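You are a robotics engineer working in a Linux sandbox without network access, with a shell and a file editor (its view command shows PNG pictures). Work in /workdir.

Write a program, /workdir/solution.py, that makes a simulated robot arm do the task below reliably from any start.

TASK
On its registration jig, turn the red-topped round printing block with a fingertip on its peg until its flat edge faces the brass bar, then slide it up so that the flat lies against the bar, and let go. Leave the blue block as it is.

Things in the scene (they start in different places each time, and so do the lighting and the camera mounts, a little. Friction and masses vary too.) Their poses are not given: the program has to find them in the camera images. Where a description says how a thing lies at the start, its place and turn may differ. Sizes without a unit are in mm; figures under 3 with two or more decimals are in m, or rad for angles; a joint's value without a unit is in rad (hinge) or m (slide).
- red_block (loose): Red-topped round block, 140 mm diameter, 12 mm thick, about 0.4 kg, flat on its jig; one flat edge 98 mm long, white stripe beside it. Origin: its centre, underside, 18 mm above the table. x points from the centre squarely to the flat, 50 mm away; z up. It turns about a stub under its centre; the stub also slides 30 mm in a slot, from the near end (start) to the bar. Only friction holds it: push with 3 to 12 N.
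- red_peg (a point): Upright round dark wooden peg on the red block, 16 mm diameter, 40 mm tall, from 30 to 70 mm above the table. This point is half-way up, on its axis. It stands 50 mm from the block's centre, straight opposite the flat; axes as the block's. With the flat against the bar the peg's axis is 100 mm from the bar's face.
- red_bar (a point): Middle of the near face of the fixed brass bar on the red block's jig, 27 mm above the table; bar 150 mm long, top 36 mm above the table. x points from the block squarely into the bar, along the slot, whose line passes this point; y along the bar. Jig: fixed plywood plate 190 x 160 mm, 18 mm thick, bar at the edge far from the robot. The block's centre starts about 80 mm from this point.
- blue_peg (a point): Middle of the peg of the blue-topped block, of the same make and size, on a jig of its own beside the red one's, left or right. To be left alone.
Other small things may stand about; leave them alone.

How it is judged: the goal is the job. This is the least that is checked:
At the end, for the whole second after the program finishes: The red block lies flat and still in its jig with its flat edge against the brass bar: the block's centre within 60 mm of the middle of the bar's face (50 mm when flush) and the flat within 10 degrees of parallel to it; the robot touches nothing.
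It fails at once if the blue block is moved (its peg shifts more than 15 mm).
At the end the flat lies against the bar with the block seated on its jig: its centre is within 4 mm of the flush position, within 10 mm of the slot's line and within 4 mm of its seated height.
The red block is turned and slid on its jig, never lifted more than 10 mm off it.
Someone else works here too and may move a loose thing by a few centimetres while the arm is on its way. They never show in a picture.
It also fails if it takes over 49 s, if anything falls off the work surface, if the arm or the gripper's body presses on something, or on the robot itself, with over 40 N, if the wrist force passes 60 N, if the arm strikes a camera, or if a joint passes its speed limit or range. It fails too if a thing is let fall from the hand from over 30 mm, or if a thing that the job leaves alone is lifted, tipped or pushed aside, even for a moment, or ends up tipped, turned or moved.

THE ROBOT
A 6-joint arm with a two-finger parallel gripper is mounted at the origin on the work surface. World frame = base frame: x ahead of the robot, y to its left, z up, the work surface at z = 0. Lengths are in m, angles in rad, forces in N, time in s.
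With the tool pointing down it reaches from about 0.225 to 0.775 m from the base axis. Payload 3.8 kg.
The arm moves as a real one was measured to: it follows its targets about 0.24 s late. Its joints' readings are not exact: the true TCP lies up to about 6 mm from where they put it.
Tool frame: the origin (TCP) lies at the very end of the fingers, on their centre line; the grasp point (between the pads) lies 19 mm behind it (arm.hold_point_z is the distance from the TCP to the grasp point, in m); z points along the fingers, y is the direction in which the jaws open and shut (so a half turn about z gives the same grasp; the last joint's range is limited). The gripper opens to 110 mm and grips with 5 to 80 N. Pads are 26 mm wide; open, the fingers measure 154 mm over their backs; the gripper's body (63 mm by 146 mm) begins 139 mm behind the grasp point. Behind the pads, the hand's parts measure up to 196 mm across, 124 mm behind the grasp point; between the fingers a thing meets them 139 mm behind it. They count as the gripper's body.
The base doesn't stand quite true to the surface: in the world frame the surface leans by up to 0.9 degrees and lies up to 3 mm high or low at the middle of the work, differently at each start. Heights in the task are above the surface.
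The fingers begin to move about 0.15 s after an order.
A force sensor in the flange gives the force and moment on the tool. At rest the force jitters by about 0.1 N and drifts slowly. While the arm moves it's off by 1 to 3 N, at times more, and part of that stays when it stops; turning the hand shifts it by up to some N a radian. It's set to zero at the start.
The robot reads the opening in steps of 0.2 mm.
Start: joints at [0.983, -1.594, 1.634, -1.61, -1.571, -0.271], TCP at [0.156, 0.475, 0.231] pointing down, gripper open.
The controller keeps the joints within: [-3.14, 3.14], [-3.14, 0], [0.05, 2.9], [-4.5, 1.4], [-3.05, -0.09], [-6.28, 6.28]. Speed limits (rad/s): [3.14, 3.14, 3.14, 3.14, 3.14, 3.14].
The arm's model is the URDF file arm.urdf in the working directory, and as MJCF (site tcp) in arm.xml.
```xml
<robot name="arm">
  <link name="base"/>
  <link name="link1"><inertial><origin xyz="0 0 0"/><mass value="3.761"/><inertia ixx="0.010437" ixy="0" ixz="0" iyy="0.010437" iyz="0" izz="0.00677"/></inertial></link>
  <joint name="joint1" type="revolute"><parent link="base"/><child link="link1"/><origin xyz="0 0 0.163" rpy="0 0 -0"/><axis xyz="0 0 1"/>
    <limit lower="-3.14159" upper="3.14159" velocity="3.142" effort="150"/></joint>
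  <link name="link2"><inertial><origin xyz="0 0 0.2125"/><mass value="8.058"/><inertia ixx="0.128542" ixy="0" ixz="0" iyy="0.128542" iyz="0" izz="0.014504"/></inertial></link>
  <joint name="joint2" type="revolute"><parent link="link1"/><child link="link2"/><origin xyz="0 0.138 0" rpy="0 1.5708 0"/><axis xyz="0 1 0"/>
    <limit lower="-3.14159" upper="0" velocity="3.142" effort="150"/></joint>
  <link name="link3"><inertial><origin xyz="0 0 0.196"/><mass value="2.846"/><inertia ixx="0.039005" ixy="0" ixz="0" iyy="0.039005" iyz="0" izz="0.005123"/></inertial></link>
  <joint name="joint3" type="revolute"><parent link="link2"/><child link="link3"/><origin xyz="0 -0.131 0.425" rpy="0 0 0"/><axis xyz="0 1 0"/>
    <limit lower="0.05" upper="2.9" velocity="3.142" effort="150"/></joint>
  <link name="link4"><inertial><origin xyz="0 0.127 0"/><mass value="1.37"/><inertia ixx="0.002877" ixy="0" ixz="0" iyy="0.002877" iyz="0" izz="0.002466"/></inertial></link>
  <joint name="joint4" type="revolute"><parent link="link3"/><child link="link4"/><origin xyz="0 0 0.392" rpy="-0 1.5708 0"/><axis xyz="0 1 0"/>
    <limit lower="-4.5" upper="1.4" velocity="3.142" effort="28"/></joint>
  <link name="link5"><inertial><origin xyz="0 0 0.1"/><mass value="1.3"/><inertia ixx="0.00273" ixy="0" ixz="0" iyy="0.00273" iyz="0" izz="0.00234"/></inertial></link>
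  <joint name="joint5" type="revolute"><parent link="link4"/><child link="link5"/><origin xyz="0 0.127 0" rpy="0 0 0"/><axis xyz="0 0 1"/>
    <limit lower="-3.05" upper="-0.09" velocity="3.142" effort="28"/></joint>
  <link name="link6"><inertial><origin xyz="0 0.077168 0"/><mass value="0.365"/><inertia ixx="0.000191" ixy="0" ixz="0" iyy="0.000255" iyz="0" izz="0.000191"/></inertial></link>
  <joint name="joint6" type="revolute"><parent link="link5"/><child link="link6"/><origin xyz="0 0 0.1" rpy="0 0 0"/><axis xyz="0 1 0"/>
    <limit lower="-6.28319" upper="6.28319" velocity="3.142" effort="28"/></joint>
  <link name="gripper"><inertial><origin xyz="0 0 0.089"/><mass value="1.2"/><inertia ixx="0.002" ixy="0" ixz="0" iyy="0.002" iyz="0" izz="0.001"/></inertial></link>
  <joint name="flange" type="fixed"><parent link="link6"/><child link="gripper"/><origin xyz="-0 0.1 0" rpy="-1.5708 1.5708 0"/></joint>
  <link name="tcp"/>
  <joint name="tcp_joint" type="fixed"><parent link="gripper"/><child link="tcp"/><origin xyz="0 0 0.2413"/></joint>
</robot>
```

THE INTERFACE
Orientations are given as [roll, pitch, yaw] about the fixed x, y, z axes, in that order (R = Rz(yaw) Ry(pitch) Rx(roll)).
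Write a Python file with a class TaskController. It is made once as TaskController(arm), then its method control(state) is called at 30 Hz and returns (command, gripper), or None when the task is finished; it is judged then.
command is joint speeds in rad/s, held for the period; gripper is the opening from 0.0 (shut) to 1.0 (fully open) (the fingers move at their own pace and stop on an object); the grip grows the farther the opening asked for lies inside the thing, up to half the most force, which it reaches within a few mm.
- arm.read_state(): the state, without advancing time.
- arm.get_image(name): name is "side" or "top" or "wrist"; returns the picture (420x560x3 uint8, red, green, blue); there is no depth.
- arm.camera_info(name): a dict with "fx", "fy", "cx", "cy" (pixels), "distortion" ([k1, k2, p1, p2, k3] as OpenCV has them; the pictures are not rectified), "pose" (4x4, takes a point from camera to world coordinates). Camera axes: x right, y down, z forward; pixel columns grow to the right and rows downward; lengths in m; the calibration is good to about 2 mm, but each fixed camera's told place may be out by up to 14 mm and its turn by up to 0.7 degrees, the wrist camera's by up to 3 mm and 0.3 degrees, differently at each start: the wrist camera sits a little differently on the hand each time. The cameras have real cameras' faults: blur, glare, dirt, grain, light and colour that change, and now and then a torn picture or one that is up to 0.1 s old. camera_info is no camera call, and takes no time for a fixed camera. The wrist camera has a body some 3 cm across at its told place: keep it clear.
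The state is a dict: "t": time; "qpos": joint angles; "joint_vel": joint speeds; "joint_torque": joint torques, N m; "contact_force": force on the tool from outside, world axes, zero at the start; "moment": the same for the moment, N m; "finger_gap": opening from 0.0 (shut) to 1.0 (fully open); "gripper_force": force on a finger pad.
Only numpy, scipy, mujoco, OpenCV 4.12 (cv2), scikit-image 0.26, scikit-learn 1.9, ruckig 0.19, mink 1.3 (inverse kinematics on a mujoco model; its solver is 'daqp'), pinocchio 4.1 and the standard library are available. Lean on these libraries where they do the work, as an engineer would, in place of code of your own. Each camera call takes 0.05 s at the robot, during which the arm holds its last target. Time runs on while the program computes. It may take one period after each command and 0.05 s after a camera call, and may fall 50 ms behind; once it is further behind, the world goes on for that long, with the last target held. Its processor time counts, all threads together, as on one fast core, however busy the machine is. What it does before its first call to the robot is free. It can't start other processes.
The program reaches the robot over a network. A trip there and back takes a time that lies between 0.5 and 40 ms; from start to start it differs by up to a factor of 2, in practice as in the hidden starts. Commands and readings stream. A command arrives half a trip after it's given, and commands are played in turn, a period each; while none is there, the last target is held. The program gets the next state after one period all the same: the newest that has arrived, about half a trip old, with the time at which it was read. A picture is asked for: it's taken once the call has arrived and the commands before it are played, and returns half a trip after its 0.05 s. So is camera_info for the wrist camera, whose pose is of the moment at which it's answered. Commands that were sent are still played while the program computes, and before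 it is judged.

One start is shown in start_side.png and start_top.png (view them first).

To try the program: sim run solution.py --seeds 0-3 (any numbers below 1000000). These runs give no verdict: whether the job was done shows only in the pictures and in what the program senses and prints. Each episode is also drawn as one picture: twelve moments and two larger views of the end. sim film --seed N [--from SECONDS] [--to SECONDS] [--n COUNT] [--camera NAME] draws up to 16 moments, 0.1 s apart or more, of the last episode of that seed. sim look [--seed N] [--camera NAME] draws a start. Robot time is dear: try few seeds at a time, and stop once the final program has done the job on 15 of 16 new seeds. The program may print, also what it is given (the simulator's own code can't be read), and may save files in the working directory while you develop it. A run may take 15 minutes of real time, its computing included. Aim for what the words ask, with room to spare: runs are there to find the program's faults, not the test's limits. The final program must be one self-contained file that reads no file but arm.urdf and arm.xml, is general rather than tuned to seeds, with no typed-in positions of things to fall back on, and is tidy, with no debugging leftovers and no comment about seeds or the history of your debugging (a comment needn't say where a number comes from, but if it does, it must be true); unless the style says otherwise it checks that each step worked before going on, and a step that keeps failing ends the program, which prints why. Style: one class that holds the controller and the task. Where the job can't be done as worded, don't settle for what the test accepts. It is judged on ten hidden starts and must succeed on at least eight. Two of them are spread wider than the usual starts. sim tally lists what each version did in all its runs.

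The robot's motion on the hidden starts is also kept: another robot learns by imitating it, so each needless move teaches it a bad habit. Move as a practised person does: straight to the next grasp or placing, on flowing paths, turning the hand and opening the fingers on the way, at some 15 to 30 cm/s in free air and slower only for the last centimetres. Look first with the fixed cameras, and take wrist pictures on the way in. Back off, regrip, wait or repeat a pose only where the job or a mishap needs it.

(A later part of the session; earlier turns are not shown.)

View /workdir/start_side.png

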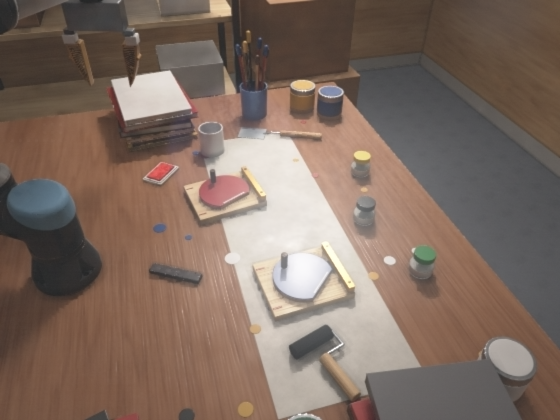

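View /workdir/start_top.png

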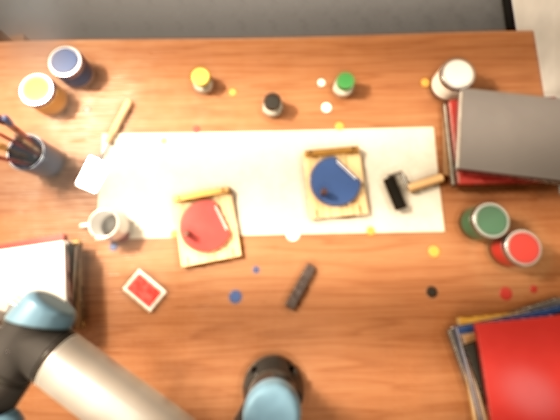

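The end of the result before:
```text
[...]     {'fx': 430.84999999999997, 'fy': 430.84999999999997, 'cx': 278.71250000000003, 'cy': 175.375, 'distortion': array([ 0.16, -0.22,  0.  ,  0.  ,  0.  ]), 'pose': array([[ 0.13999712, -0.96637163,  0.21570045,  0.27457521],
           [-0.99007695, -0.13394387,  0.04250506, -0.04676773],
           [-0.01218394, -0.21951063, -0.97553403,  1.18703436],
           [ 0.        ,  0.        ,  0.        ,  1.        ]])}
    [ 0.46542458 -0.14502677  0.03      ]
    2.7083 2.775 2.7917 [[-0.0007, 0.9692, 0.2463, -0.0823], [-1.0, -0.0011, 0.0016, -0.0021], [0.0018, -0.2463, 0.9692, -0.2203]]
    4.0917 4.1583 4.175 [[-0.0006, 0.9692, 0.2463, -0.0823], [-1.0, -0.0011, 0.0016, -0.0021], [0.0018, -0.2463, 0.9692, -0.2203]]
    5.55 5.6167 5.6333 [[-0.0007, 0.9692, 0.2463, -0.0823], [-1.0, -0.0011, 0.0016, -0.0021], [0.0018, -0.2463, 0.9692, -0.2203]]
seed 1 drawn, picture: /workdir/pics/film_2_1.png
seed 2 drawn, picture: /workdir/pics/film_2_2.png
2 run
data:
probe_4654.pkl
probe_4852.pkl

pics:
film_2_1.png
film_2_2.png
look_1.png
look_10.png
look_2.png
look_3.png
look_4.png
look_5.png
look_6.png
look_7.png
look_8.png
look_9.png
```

```bash
cd /workdir; python3 -c "
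import cv2,numpy as np,pickle
rows=[]
for f in ['4852','4654']:
    L,tr=pickle.load(open(f'data/probe_{f}.pkl','rb'))
    rows.append(np.hstack([L[i][1] for i in (3,4,6)]))
    if f=='4654': rows.append(np.hstack([L[i][1] for i in (5,7,8)]))
cv2.imwrite('m.png',np.vstack(rows)[...,::-1])"
```

View /workdir/m.png

View /workdir/pics/film_2_2.png

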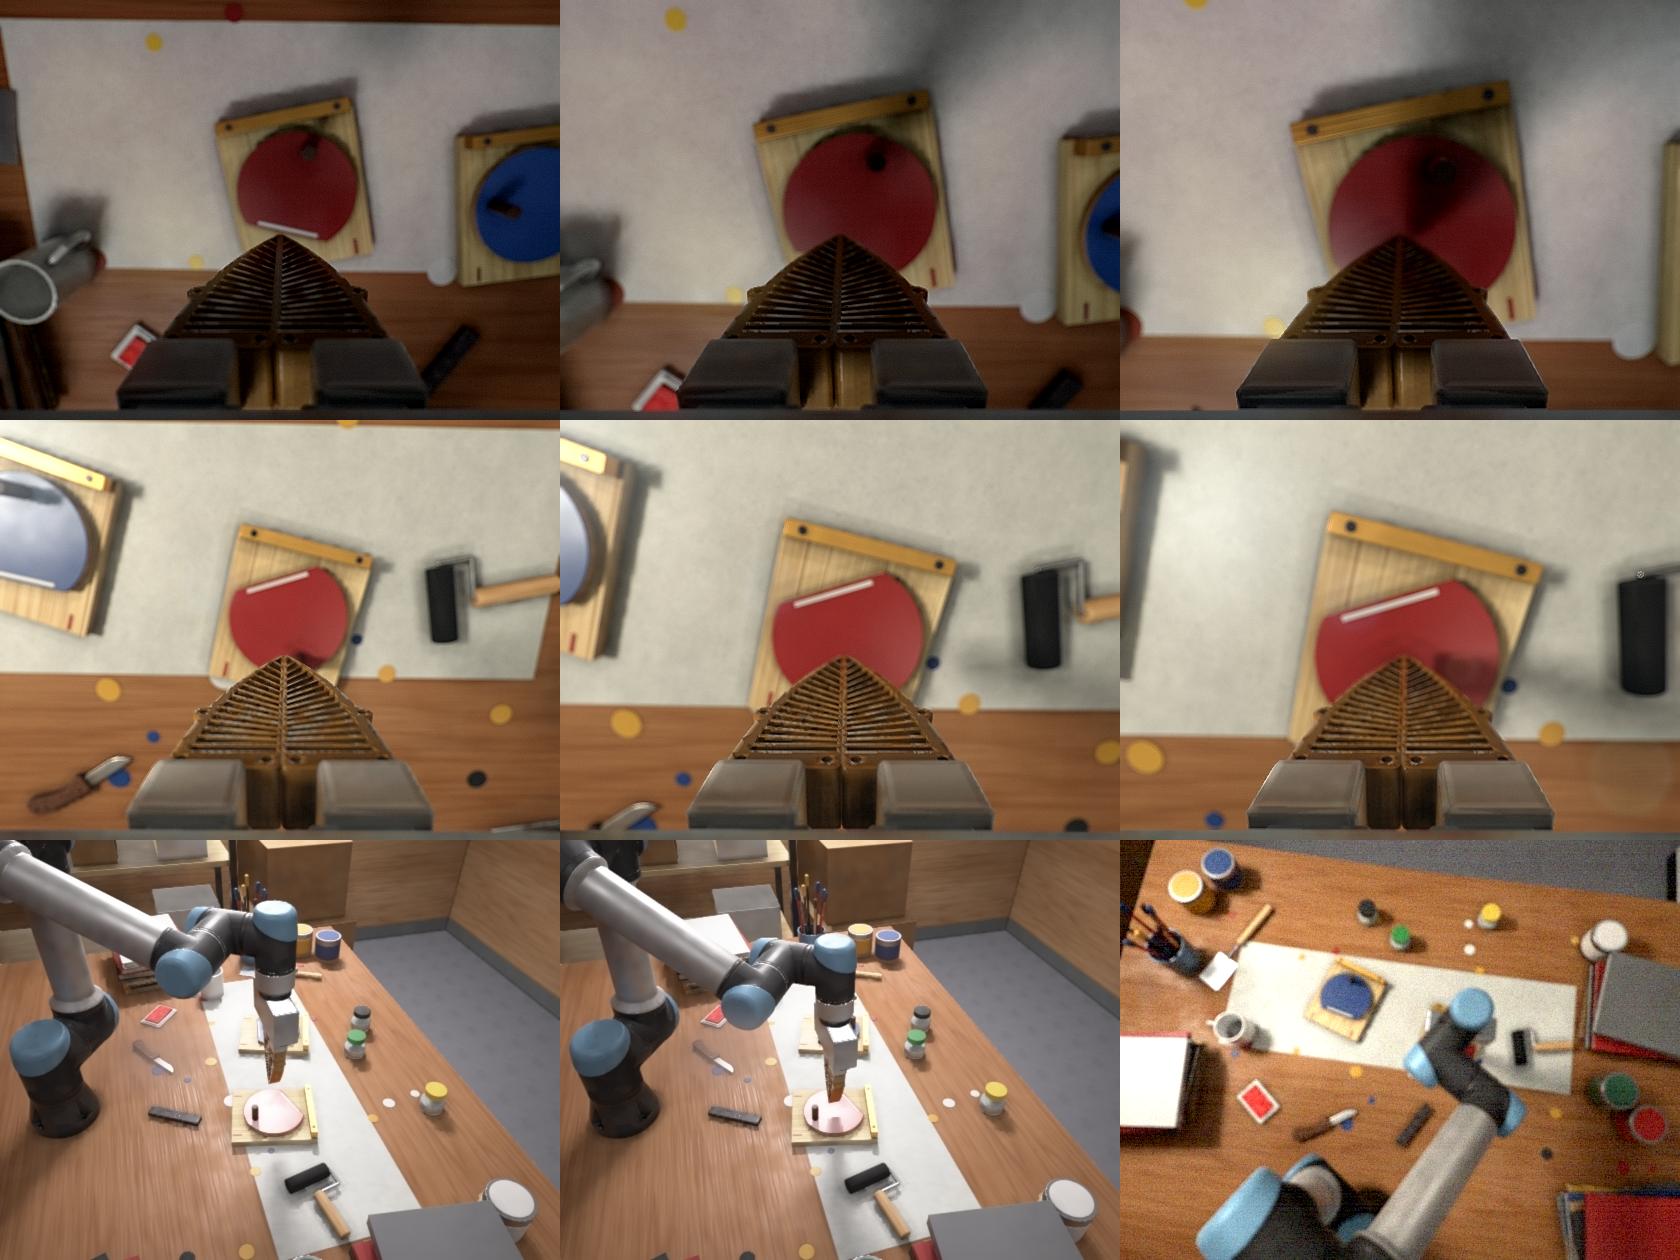

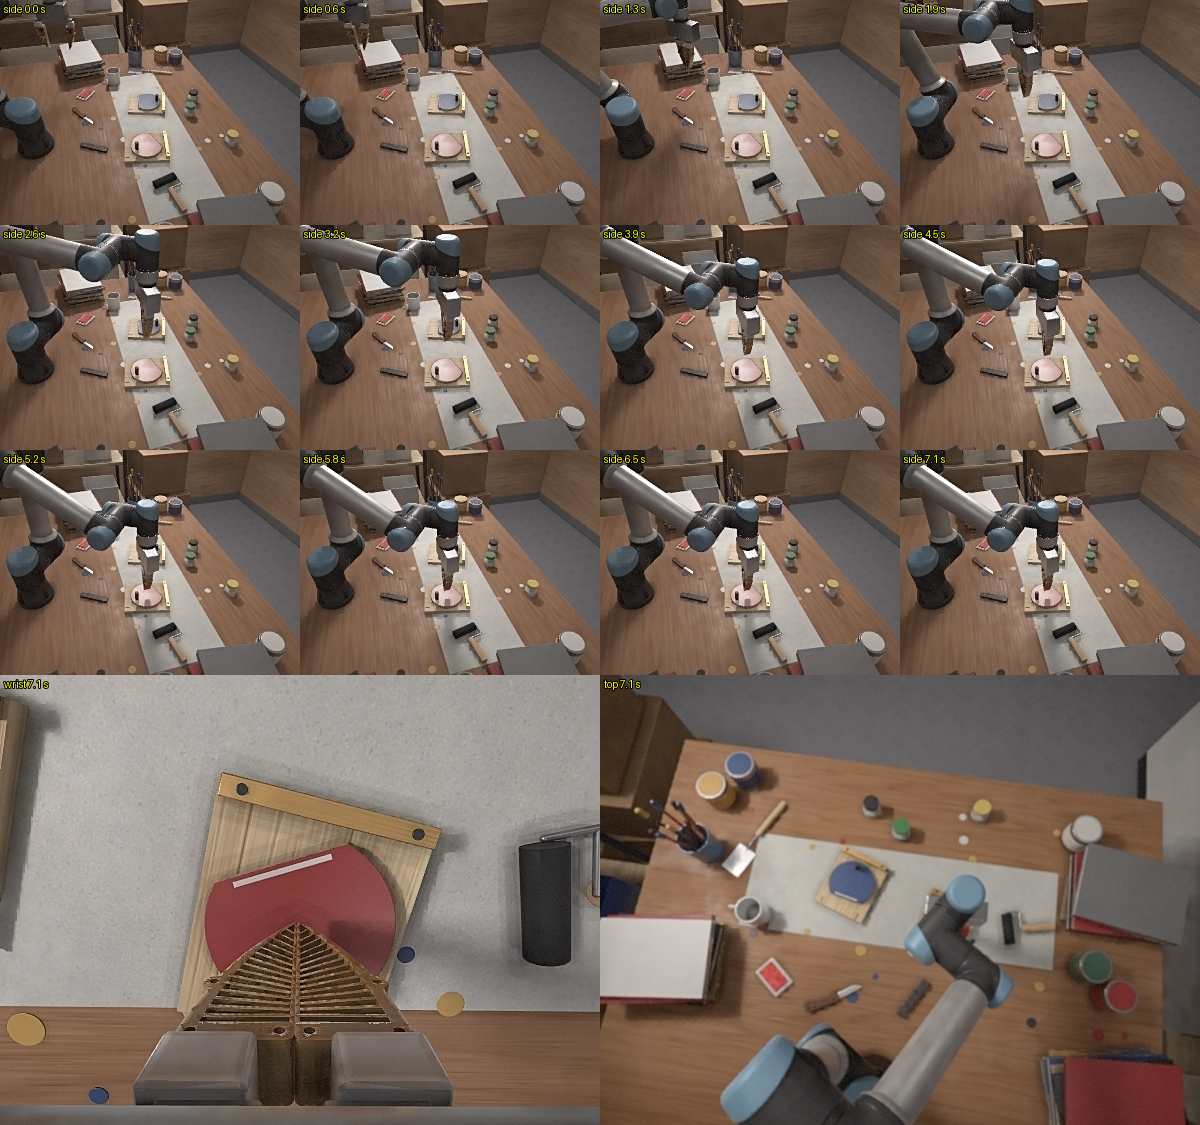

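```bash
cd /workdir; cat > rect.py <<'E'
import cv2,numpy as np,pickle
def proj(ci,P):
    T=np.linalg.inv(ci['pose']); K=np.array([[ci['fx'],0,ci['cx']],[0,ci['fy'],ci['cy']],[0,0,1]])
    return cv2.projectPoints(P.reshape(-1,3),cv2.Rodrigues(T[:3,:3])[0],T[:3,3],K,ci['distortion'])[0].reshape(P.shape[:-1]+(2,)).astype(np.float32)
rows=[]
for f,c in [('4852',(0.485,0.15)),('4654',(0.465,-0.145))]:
    L,tr=pickle.load(open(f'data/probe_{f}.pkl','rb')); row=[]
    for i in (2,3,6):
        g=(np.arange(560)-280)*0.0005; X,Y=np.meshgrid(c[0]-g,c[1]-g,indexing='ij')
        uv=proj(L[i][2],np.dstack([X,Y,0*X+0.03])); im=cv2.remap(L[i][1],uv,None,cv2.INTER_CUBIC)
        row.append(np.clip(im*(250/np.percentile(im,99)),0,255).astype(np.uint8))
    rows.append(np.hstack(row))
    t=tr[:,0]
    from scipy.optimize import least_squares
    from scipy.signal import lsim
    tt=np.arange(t[0],t[-1],0.002)
    for j in (0,1,2):
        def res(p):
            u=np.interp(tt-p[0],t+1/30,tr[:,1+j]-tr[0,1+j]); y=lsim(([1],[p[1]**2,2*p[1]*p[2],1]),u,tt-tt[0])[1]
            return np.interp(t,tt,y)-(tr[:,7+j]-tr[0,7+j])
        r=least_squares(res,[0.1,0.06,1]); print(j,r.x,np.std(r.fun))
    print(tr[-1,1:7]-tr[-1,7:13]); print(np.round(np.diff(t),3)[70:82])
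cv2.imwrite('m.png',np.vstack(rows)[...,::-1])
a=cv2.resize(L[5][1][150:260,230:330],None,fx=6,fy=6,interpolation=cv2.INTER_CUBIC)
b=cv2.resize(L[3][1][225:335,200:370],None,fx=6,fy=6,interpolation=cv2.INTER_CUBIC)
cv2.imwrite('m2.png',np.hstack([a,b])[...,::-1])
E
python3 rect.py
```

View /workdir/m.png

View /workdir/m2.png

```text
0 [0.03683704 0.11235125 0.92562773] 0.0004471849722108952
1 [0.10837156 0.013027   5.40218358] 0.0001982547589495912
2 [0.05350765 0.09595769 0.99545608] 0.00026974550019543634
[-3.40059133e-07  5.13734904e-04  6.72411978e-04 -1.24969907e-03
  3.60019940e-05  7.98673599e-06]
[0.033 0.033 0.033 0.033 0.033 0.108 0.033 0.033 0.033 0.033 0.033 0.033]
0 [0.04000009 0.10904833 0.94077914] 0.0006012820011935935
1 [0.08344479 0.06282715 1.30923796] 0.00036389825218225796
2 [0.04584977 0.10314013 0.96064649] 0.0005273620539903715
[ 2.45664295e-05  5.12255586e-04  7.18414700e-04 -1.26035810e-03
 -1.13982397e-05  2.08932213e-05]
[0.033 0.033 0.033 0.033 0.033 0.117 0.033 0.033 0.033 0.033 0.033 0.033]
```

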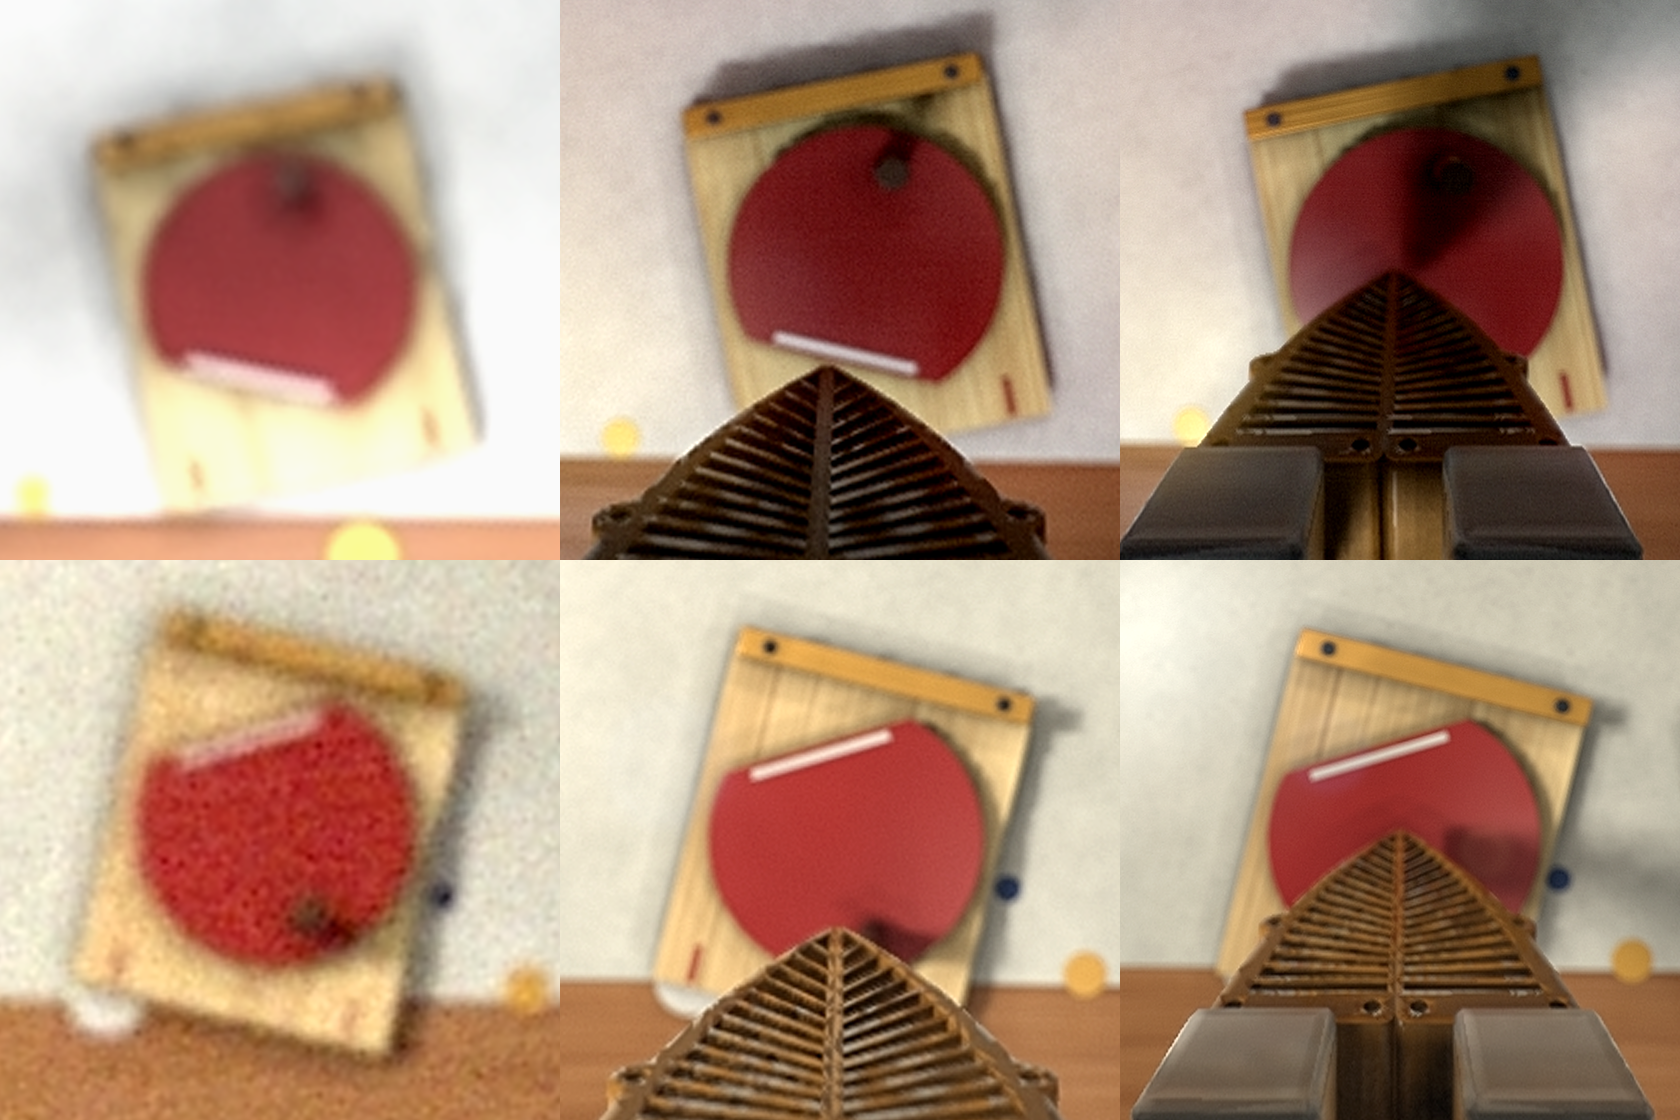

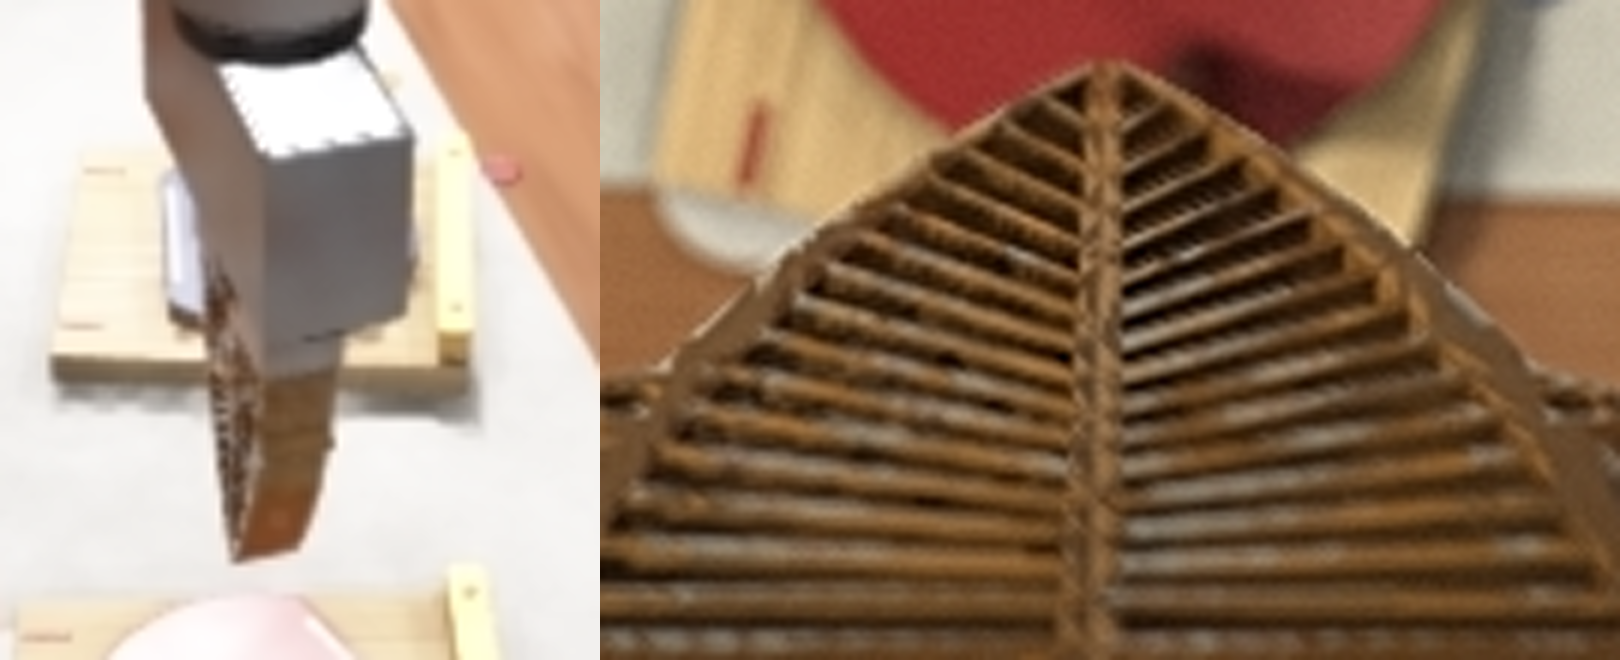

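```bash
cd /workdir; cat > solution.py <<'E'
"""Turn the red printing block by its peg and slide its flat up against the brass bar.

A fixed camera finds the jig; the wrist camera refines it on the way in and checks each step.
The shut fingertip pushes the peg round with its flat side while the hand turns with the block,
then slips round behind the peg and pushes the block along the slot until it feels the bar.

A hand pose is (x, y, z, heading): the TCP, pointing down, and the direction of its camera side.
A scene is (x, y, z, block angle, slot angle, distance to the bar) for the centre of the block's top.
"""
from collections import deque

import cv2
import mink
import mujoco
import numpy as np
from scipy.interpolate import BPoly
from scipy.ndimage import gaussian_filter1d
from scipy.optimize import least_squares


class TaskController:
    DT = 1 / 30
    X, Y, Z, BLOCK, SLOT, BAR = range(6)

    # Block and jig. Heights are measured from the block's top face.
    TOP_HEIGHT = 0.030
    RADIUS, FLAT, SLOT_LENGTH = 0.070, 0.050, 0.030
    PEG_ARM, PEG_RADIUS, PEG_HEIGHT = 0.050, 0.008, 0.040
    STRIPE_X, STRIPE_HALF_LENGTH, STRIPE_HALF_WIDTH = 0.045, 0.036, 0.003
    BAR_HALF_LENGTH, BAR_WIDTH, BAR_TOP, SCREW_Y = 0.075, 0.014, 0.006, 0.060
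    PLATE_HALF_WIDTH, PLATE_NEAR, PLATE_TOP = 0.080, -0.175, -0.012

    # Fingertip.
    TIP_HEIGHT = 0.015                 # above the block while pushing
    HOVER = 0.050                      # length of the vertical part of an approach
    SIDE_REACH = 0.013 + PEG_RADIUS    # TCP to peg axis, pushing with the finger's side
    BACK_REACH = 0.016 + PEG_RADIUS    # the same, pushing with the finger's back
    CLEARANCE = 0.008

    # Motion.
    FREE_SPEED, NEAR_SPEED, TURN_SPEED = 0.28, 0.10, 0.065
    SLIDE_SPEED, CREEP_SPEED = 0.025, 0.005
    ACCELERATION, HEADING_RATE = 0.45, 1.4

    # Checks.
    TURN_TOLERANCE, FLUSH_ANGLE, FLUSH_GAP = np.radians(4), np.radians(2.5), 0.0025
    BUMP_FORCE, SEAT_FORCE, JAM_FORCE = 9.0, 4.0, 25.0
    ATTEMPTS, LAST_START = 4, 34.0

    # Vision.
    RIM, STRIPE, OUTLINE, SCREW = range(4)
    MAP_CELL = 0.003
    HAND_IN_PICTURE = np.array([(282, 224), (225, 252), (175, 285), (150, 330), (122, 330), (100, 400),
                                (0, 400), (0, 419), (559, 419), (559, 400), (455, 400), (430, 330),
                                (408, 330), (385, 285), (338, 252)])

    def __init__(self, arm):
        self.arm = arm
        cv2.setNumThreads(1)
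        model = mujoco.MjModel.from_xml_path("arm.xml")
        self.ordered = mink.Configuration(model)
        self.sensed = mink.Configuration(model)
        self.ik_task = mink.FrameTask("tcp", "site", position_cost=1.0, orientation_cost=0.5)
        self.ik_limits = [mink.ConfigurationLimit(model),
                          mink.VelocityLimit(model, {f"joint{i}": 2.5 for i in range(1, 7)})]
        self.make_probes()
        self.make_templates()
        self.history = deque(maxlen=20)
        self.state = self.scene = self.target = self.lens = self.mount = None
        self.speed = 0.0
        self.steps = self.run()

    def control(self, state):
        self.record(state)
        return next(self.steps, None)

    # ------------------------------------------------------------------ task

    def run(self):
        self.ordered.update(self.state["qpos"])
        self.target = self.hand_pose(self.state["qpos"])
        self.lens = self.arm.camera_info("wrist")
        self.mount = np.linalg.inv(self.tool_frame(self.state["qpos"])) @ self.lens["pose"]
        if not self.survey():
            print("Stopped: the fixed cameras do not show the red block on its jig.")
            return
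E
cat > vision_part.py <<'E'

    # ------------------------------------------------------------------ vision

    def make_probes(self):
        """Points on the edges and marks of block and jig, each with the direction to search in."""
        rows = []

        def line(kind, start, end, count, normal, top=0.0, foot=0.0, weight=1.0):
            rows.extend((kind, *p, *normal, top, foot, weight) for p in np.linspace(start, end, count))

        for angle in np.radians(np.linspace(52, 308, 44)):
            normal = self.direction(angle)
            rows.append((self.RIM, *(self.RADIUS * normal), *normal, 0.0, 0.0, 1.0))
        line(self.RIM, (self.FLAT, -0.044), (self.FLAT, 0.044), 2, (1, 0))
        line(self.STRIPE, (self.STRIPE_X, -0.031), (self.STRIPE_X, 0.031), 16, (1, 0))
        table = -self.TOP_HEIGHT
        line(self.OUTLINE, (self.BAR_WIDTH, -0.068), (self.BAR_WIDTH, 0.068), 20, (1, 0), self.BAR_TOP, table, 0.6)
        for sign in (-1, 1):
            y = sign * self.PLATE_HALF_WIDTH
            line(self.OUTLINE, (self.PLATE_NEAR + 0.012, y), (-0.012, y), 14, (0, sign), self.PLATE_TOP, table, 0.4)
            for normal in ((1, 0), (0, 1)):
                rows.append((self.SCREW, self.BAR_WIDTH / 2, sign * self.SCREW_Y, *normal,
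                             self.BAR_TOP, self.BAR_TOP, 2.5))
        rows = np.array(rows)
        self.probe_kind = rows[:, 0].astype(int)
        self.probe_place, self.probe_normal = rows[:, 1:3], rows[:, 3:5]
        self.probe_top, self.probe_foot, self.probe_weight = rows[:, 5:].T

    def make_templates(self):
        """The block's red face seen from above, at every angle."""
        axis = np.arange(-28, 29) * self.MAP_CELL
        grid = np.dstack(np.meshgrid(axis, axis, indexing="ij"))
        self.templates = []
        for angle in np.radians(np.arange(-180, 180, 10)):
            x, y = np.moveaxis(self.rotate(grid, -angle), -1, 0)
            stripe = (abs(x - self.STRIPE_X) < self.STRIPE_HALF_WIDTH) & (abs(y) < self.STRIPE_HALF_LENGTH)
            red = ((np.hypot(x, y) < self.RADIUS) & (x < self.FLAT) & ~stripe).astype(np.float32)
            self.templates.append((angle, self.band_pass(red)))

    def features(self, image, hide_hand):
        """One channel per kind of probe: redness, whiteness, yellowness, darkness. NaN where hidden."""
        r, g, b = cv2.split(cv2.GaussianBlur(image.astype(np.float32), (0, 0), 1.0))
        yellowness = np.maximum(1.5 * g - b - 0.5 * r, 0) * 500 / (r + g + b + 30)
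        features = cv2.merge([r - g - abs(g - b), g, yellowness, -r])
        if hide_hand:
            cv2.fillPoly(features, [self.HAND_IN_PICTURE], (np.nan,) * 4)
        return features

    def detect(self, features, camera, middle, half_size):
        """A rough scene, searched for in a rectangle round `middle`; None if no red block is there."""
        axes = [c + np.arange(-h, h, self.MAP_CELL) for c, h in zip(middle, half_size)]
        grid = np.stack(np.meshgrid(*axes, middle[2], indexing="ij"), -1)[:, :, 0]
        redness = self.band_pass(self.sample(features, camera, grid)[..., self.RIM])
        best, scene = 0.0, None
        for angle, template in self.templates:
            match = cv2.matchTemplate(redness, template, cv2.TM_CCORR)
            if scene is None:
                energy = cv2.matchTemplate(redness ** 2, np.ones_like(template), cv2.TM_CCORR)
                contrast = (energy + template.size) ** 0.4
            _, score, _, (column, row) = cv2.minMaxLoc(match / contrast)
            if score > best:
                half = len(template) // 2
                best, scene = score, np.r_[grid[row + half, column + half], angle, 0.0, 0.0]
        if scene is None:
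            return None

        # The bar is on the side away from the robot: try the jig's outline at each angle and slot position.
        outline = self.probe_kind == self.OUTLINE
        slots = np.radians(np.arange(-70, 71, 2.5))
        distances = self.FLAT + np.linspace(0, self.SLOT_LENGTH, 9)
        placed = [self.place_probes(np.r_[scene[:4], slot, 0.0], camera) for slot in slots]
        points, normals = np.moveaxis(np.array(placed)[:, :, None, outline], 1, 0)
        along = np.c_[np.cos(slots), np.sin(slots), 0 * slots]
        points = points + (along[:, None] * distances[:, None])[:, :, None]
        inside, outside = (self.sample(features, camera, points + d * normals)[..., self.OUTLINE]
                           for d in (-0.004, 0.004))
        score = np.nansum(np.tanh((inside - outside) / 50), axis=-1)
        i, j = np.unravel_index(score.argmax(), score.shape)
        return np.r_[scene[:4], slots[i], distances[j]]

    def refine(self, features, camera, scene):
        """Fit the scene to the picture's edges; None if the picture does not bear it out."""
        eye = camera["pose"][:3, 3]
        start = scene
        pixel = np.linalg.norm(scene[:3] - eye) / camera["fx"]
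        # A far camera cannot tell the height; the other weights only keep the fit well posed.
        prior = np.array([1, 1, 3e5 * pixel if pixel > 0.002 else 1, 0.1, 0.1, 1]) * pixel
        for reach in (0.008, 0.005, 0.003):
            points, normals = self.place_probes(scene, camera)
            offsets, visible, found = self.find_edges(features, camera, points, normals, max(reach, 2 * pixel), pixel)
            if found.sum() < 25:
                return None
            rays = (points + offsets[:, None] * normals - eye)[found]

            def misfit(trial):
                p, n = (a[found] for a in self.place_probes(trial, camera))
                return np.sum((eye + rays * (p[:, 2:] - eye[2]) / rays[:, 2:] - p) * n, axis=1)

            def cost(trial):
                scale = max(reach / 5, pixel / 2)
                error = misfit(trial)
                robust = np.sign(error) * scale * np.sqrt(np.log1p((error / scale) ** 2))
                return np.r_[robust * self.probe_weight[found], (trial - start) * prior] / pixel

            scene = least_squares(cost, scene, method="lm", ftol=1e-3, max_nfev=60).x
        agrees = found.copy()
        agrees[found] = abs(misfit(scene)) < 0.0007 + pixel
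        for kinds, least in (([self.RIM], 14), ([self.STRIPE], 9), ([self.OUTLINE, self.SCREW], 12)):
            group = np.isin(self.probe_kind, kinds)
            if agrees[group].sum() < max(least, 0.45 * visible[group].sum()):
                return None
        return scene

    def place_probes(self, scene, camera):
        """World points and normals of the probes. A wall that faces the camera is outlined by its foot."""
        on_jig = self.probe_kind >= self.OUTLINE
        angle = np.where(on_jig, scene[self.SLOT], scene[self.BLOCK])
        points, normals = np.zeros((2, len(angle), 3))
        points[:, :2] = scene[:2] + self.rotate(self.probe_place + np.outer(on_jig, (scene[self.BAR], 0)), angle)
        normals[:, :2] = self.rotate(self.probe_normal, angle)
        facing = np.sum((camera["pose"][:3, 3] - points) * normals, axis=1) > 0
        points[:, 2] = scene[self.Z] + np.where(facing, self.probe_foot, self.probe_top)
        return points, normals

    def find_edges(self, features, camera, points, normals, reach, pixel):
        """For each probe: the offset of its edge or mark, whether it is in view, whether it was found."""
        step, margin = 0.0005, 8
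        offsets = np.arange(-round(reach / step) - margin, round(reach / step) + margin + 1) * step
        index = np.arange(len(points))
        profiles = self.sample(features, camera, points[:, None] + offsets[:, None] * normals[:, None])
        profiles = profiles[index, :, self.probe_kind]
        visible = np.isfinite(profiles).all(axis=1)
        profiles = np.nan_to_num(profiles - profiles.mean(axis=1, keepdims=True))
        edge = -gaussian_filter1d(profiles, 2, order=1, mode="nearest") * pixel / step
        mark = -gaussian_filter1d(profiles, 4, order=2, mode="nearest") * 16
        is_mark = np.isin(self.probe_kind, (self.STRIPE, self.SCREW))
        response = np.where(is_mark[:, None], mark, edge)
        peak = response[:, margin:-margin].argmax(axis=1) + margin
        before, at, after = (response[index, peak + k] for k in (-1, 0, 1))
        found = visible & (at > 0.8) & (at > before) & (at > after)
        shift = 0.5 * (after - before) / np.maximum(2 * at - before - after, 1e-6)
        return offsets[peak] + np.where(found, shift, 0) * step, visible, found

    @staticmethod
    def sample(features, camera, points):
        """The features at world points; NaN outside the picture."""
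        local = (points - camera["pose"][:3, 3]) @ camera["pose"][:3, :3]
        x, y = local[..., 0] / local[..., 2], local[..., 1] / local[..., 2]
        k1, k2, p1, p2, k3 = camera["distortion"]
        r2 = np.minimum(x * x + y * y, 1.2)
        radial = 1 + r2 * (k1 + r2 * (k2 + r2 * k3))
        u = camera["fx"] * (x * radial + 2 * p1 * x * y + p2 * (r2 + 2 * x * x)) + camera["cx"]
        v = camera["fy"] * (y * radial + 2 * p2 * x * y + p1 * (r2 + 2 * y * y)) + camera["cy"]
        u, v = (a.reshape(-1, a.shape[-1]).astype(np.float32) for a in (u, v))
        values = cv2.remap(features, u, v, cv2.INTER_LINEAR, borderValue=(np.nan,) * 4)
        return values.reshape(*points.shape[:-1], 4)

    @staticmethod
    def band_pass(values):
        """Keep a map's edges and drop its grain and shading; NaN cells count as unseen."""
        seen = np.isfinite(values).astype(np.float32)
        fine, coarse = (cv2.GaussianBlur(np.nan_to_num(values), (0, 0), sigma)
                        / (cv2.GaussianBlur(seen, (0, 0), sigma) + 1e-6) for sigma in (0.8, 3.0))
        return (fine - coarse) * seen

    # ------------------------------------------------------------------ plane geometry

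    @staticmethod
    def direction(angle):
        return np.array([np.cos(angle), np.sin(angle)])

    @staticmethod
    def rotate(points, angle):
        x, y = np.moveaxis(np.asarray(points), -1, 0)
        cos, sin = np.cos(angle), np.sin(angle)
        return np.stack([cos * x - sin * y, sin * x + cos * y], -1)

    @staticmethod
    def wrap(angle):
        return (angle + np.pi) % (2 * np.pi) - np.pi
E
cp solution.py head_part.py; cat vision_part.py >> solution.py
cat > tv.py <<'E'
import cv2,numpy as np,pickle,time
from solution import TaskController as T
np.set_printoptions(precision=2,suppress=True,linewidth=160)
c=T(None)
def show(s): return None if s is None else np.r_[s[:3]*1e3,np.degrees(s[3:5]),s[5]*1e3]
def proj(ci,P):
    M=np.linalg.inv(ci['pose']); K=np.array([[ci['fx'],0,ci['cx']],[0,ci['fy'],ci['cy']],[0,0,1]])
    return cv2.projectPoints(P.reshape(-1,3),cv2.Rodrigues(M[:3,:3])[0],M[:3,3],K,ci['distortion'])[0].reshape(-1,2)
def draw(im,ci,s,ok=True,size=400):
    uv=proj(ci,c.place_probes(s,ci)[0]); m=(uv.max(0)+uv.min(0))/2; k=size/(np.ptp(uv,axis=0).max()*1.25)
    o=cv2.warpAffine(im,np.array([[k,0,size/2-k*m[0]],[0,k,size/2-k*m[1]]]),(size,size),flags=cv2.INTER_CUBIC)
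    for p in (uv-m)*k+size/2: cv2.circle(o,tuple(int(round(v)) for v in p),1,(0,255,0) if ok else (255,0,255),-1)
    return o
def resid(F,ci,s):
    P,N=c.place_probes(s,ci); o,v,f=c.find_edges(F,ci,P,N,0.003,0.001); o=np.where(f,o*1e3,np.nan)
    g=[slice(0,44),slice(44,46),slice(46,62),slice(62,82),slice(82,96),slice(98,112)]
    return np.array([np.nanmedian(o[k]) for k in g]),o[[96,97,112,113]]
def tile(L,n,name='m.png'):
    L=L+[L[0]*0]*(-len(L)%n); cv2.imwrite(name,np.vstack([np.hstack(L[i:i+n]) for i in range(0,len(L),n)])[...,::-1])
if __name__=='__main__':
  import warnings; warnings.simplefilter('ignore')
  out=[]
  for f in ['4852','4654']:
    L,tr=pickle.load(open(f'data/probe_{f}.pkl','rb'))
    for i in (0,2,3,4,6):
        n,im,ci=L[i][:3]; t=time.process_time(); F=c.features(im,n=='wrist')
        s0=c.detect(F,ci,(0.5,0,0.03),(0.33,0.55)) if n!='wrist' else c.detect(F,ci,last[:3],(.135,.135))
        t1=time.process_time(); s=c.refine(F,ci,s0); t2=time.process_time()
        print(n,show(s0),show(s),round(t1-t,3),round(t2-t1,3))
        if s is not None: last=s; print('    ',*resid(F,ci,s))
        out.append(draw(im,ci,s if s is not None else s0,s is not None,340))
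  tile(out,5)
E
OMP_NUM_THREADS=1 python3 tv.py
```

View /workdir/m.png

```text
Traceback (most recent call last):
  File "/workdir/tv.py", line 4, in <module>
    c=T(None)
  File "/workdir/solution.py", line 71, in __init__
    self.steps = self.run()
                 ~~~~~~~~^^
  File "/workdir/solution.py", line 80, in run
    self.ordered.update(self.state["qpos"])
                        ~~~~~~~~~~^^^^^^^^
TypeError: 'NoneType' object is not subscriptable
```

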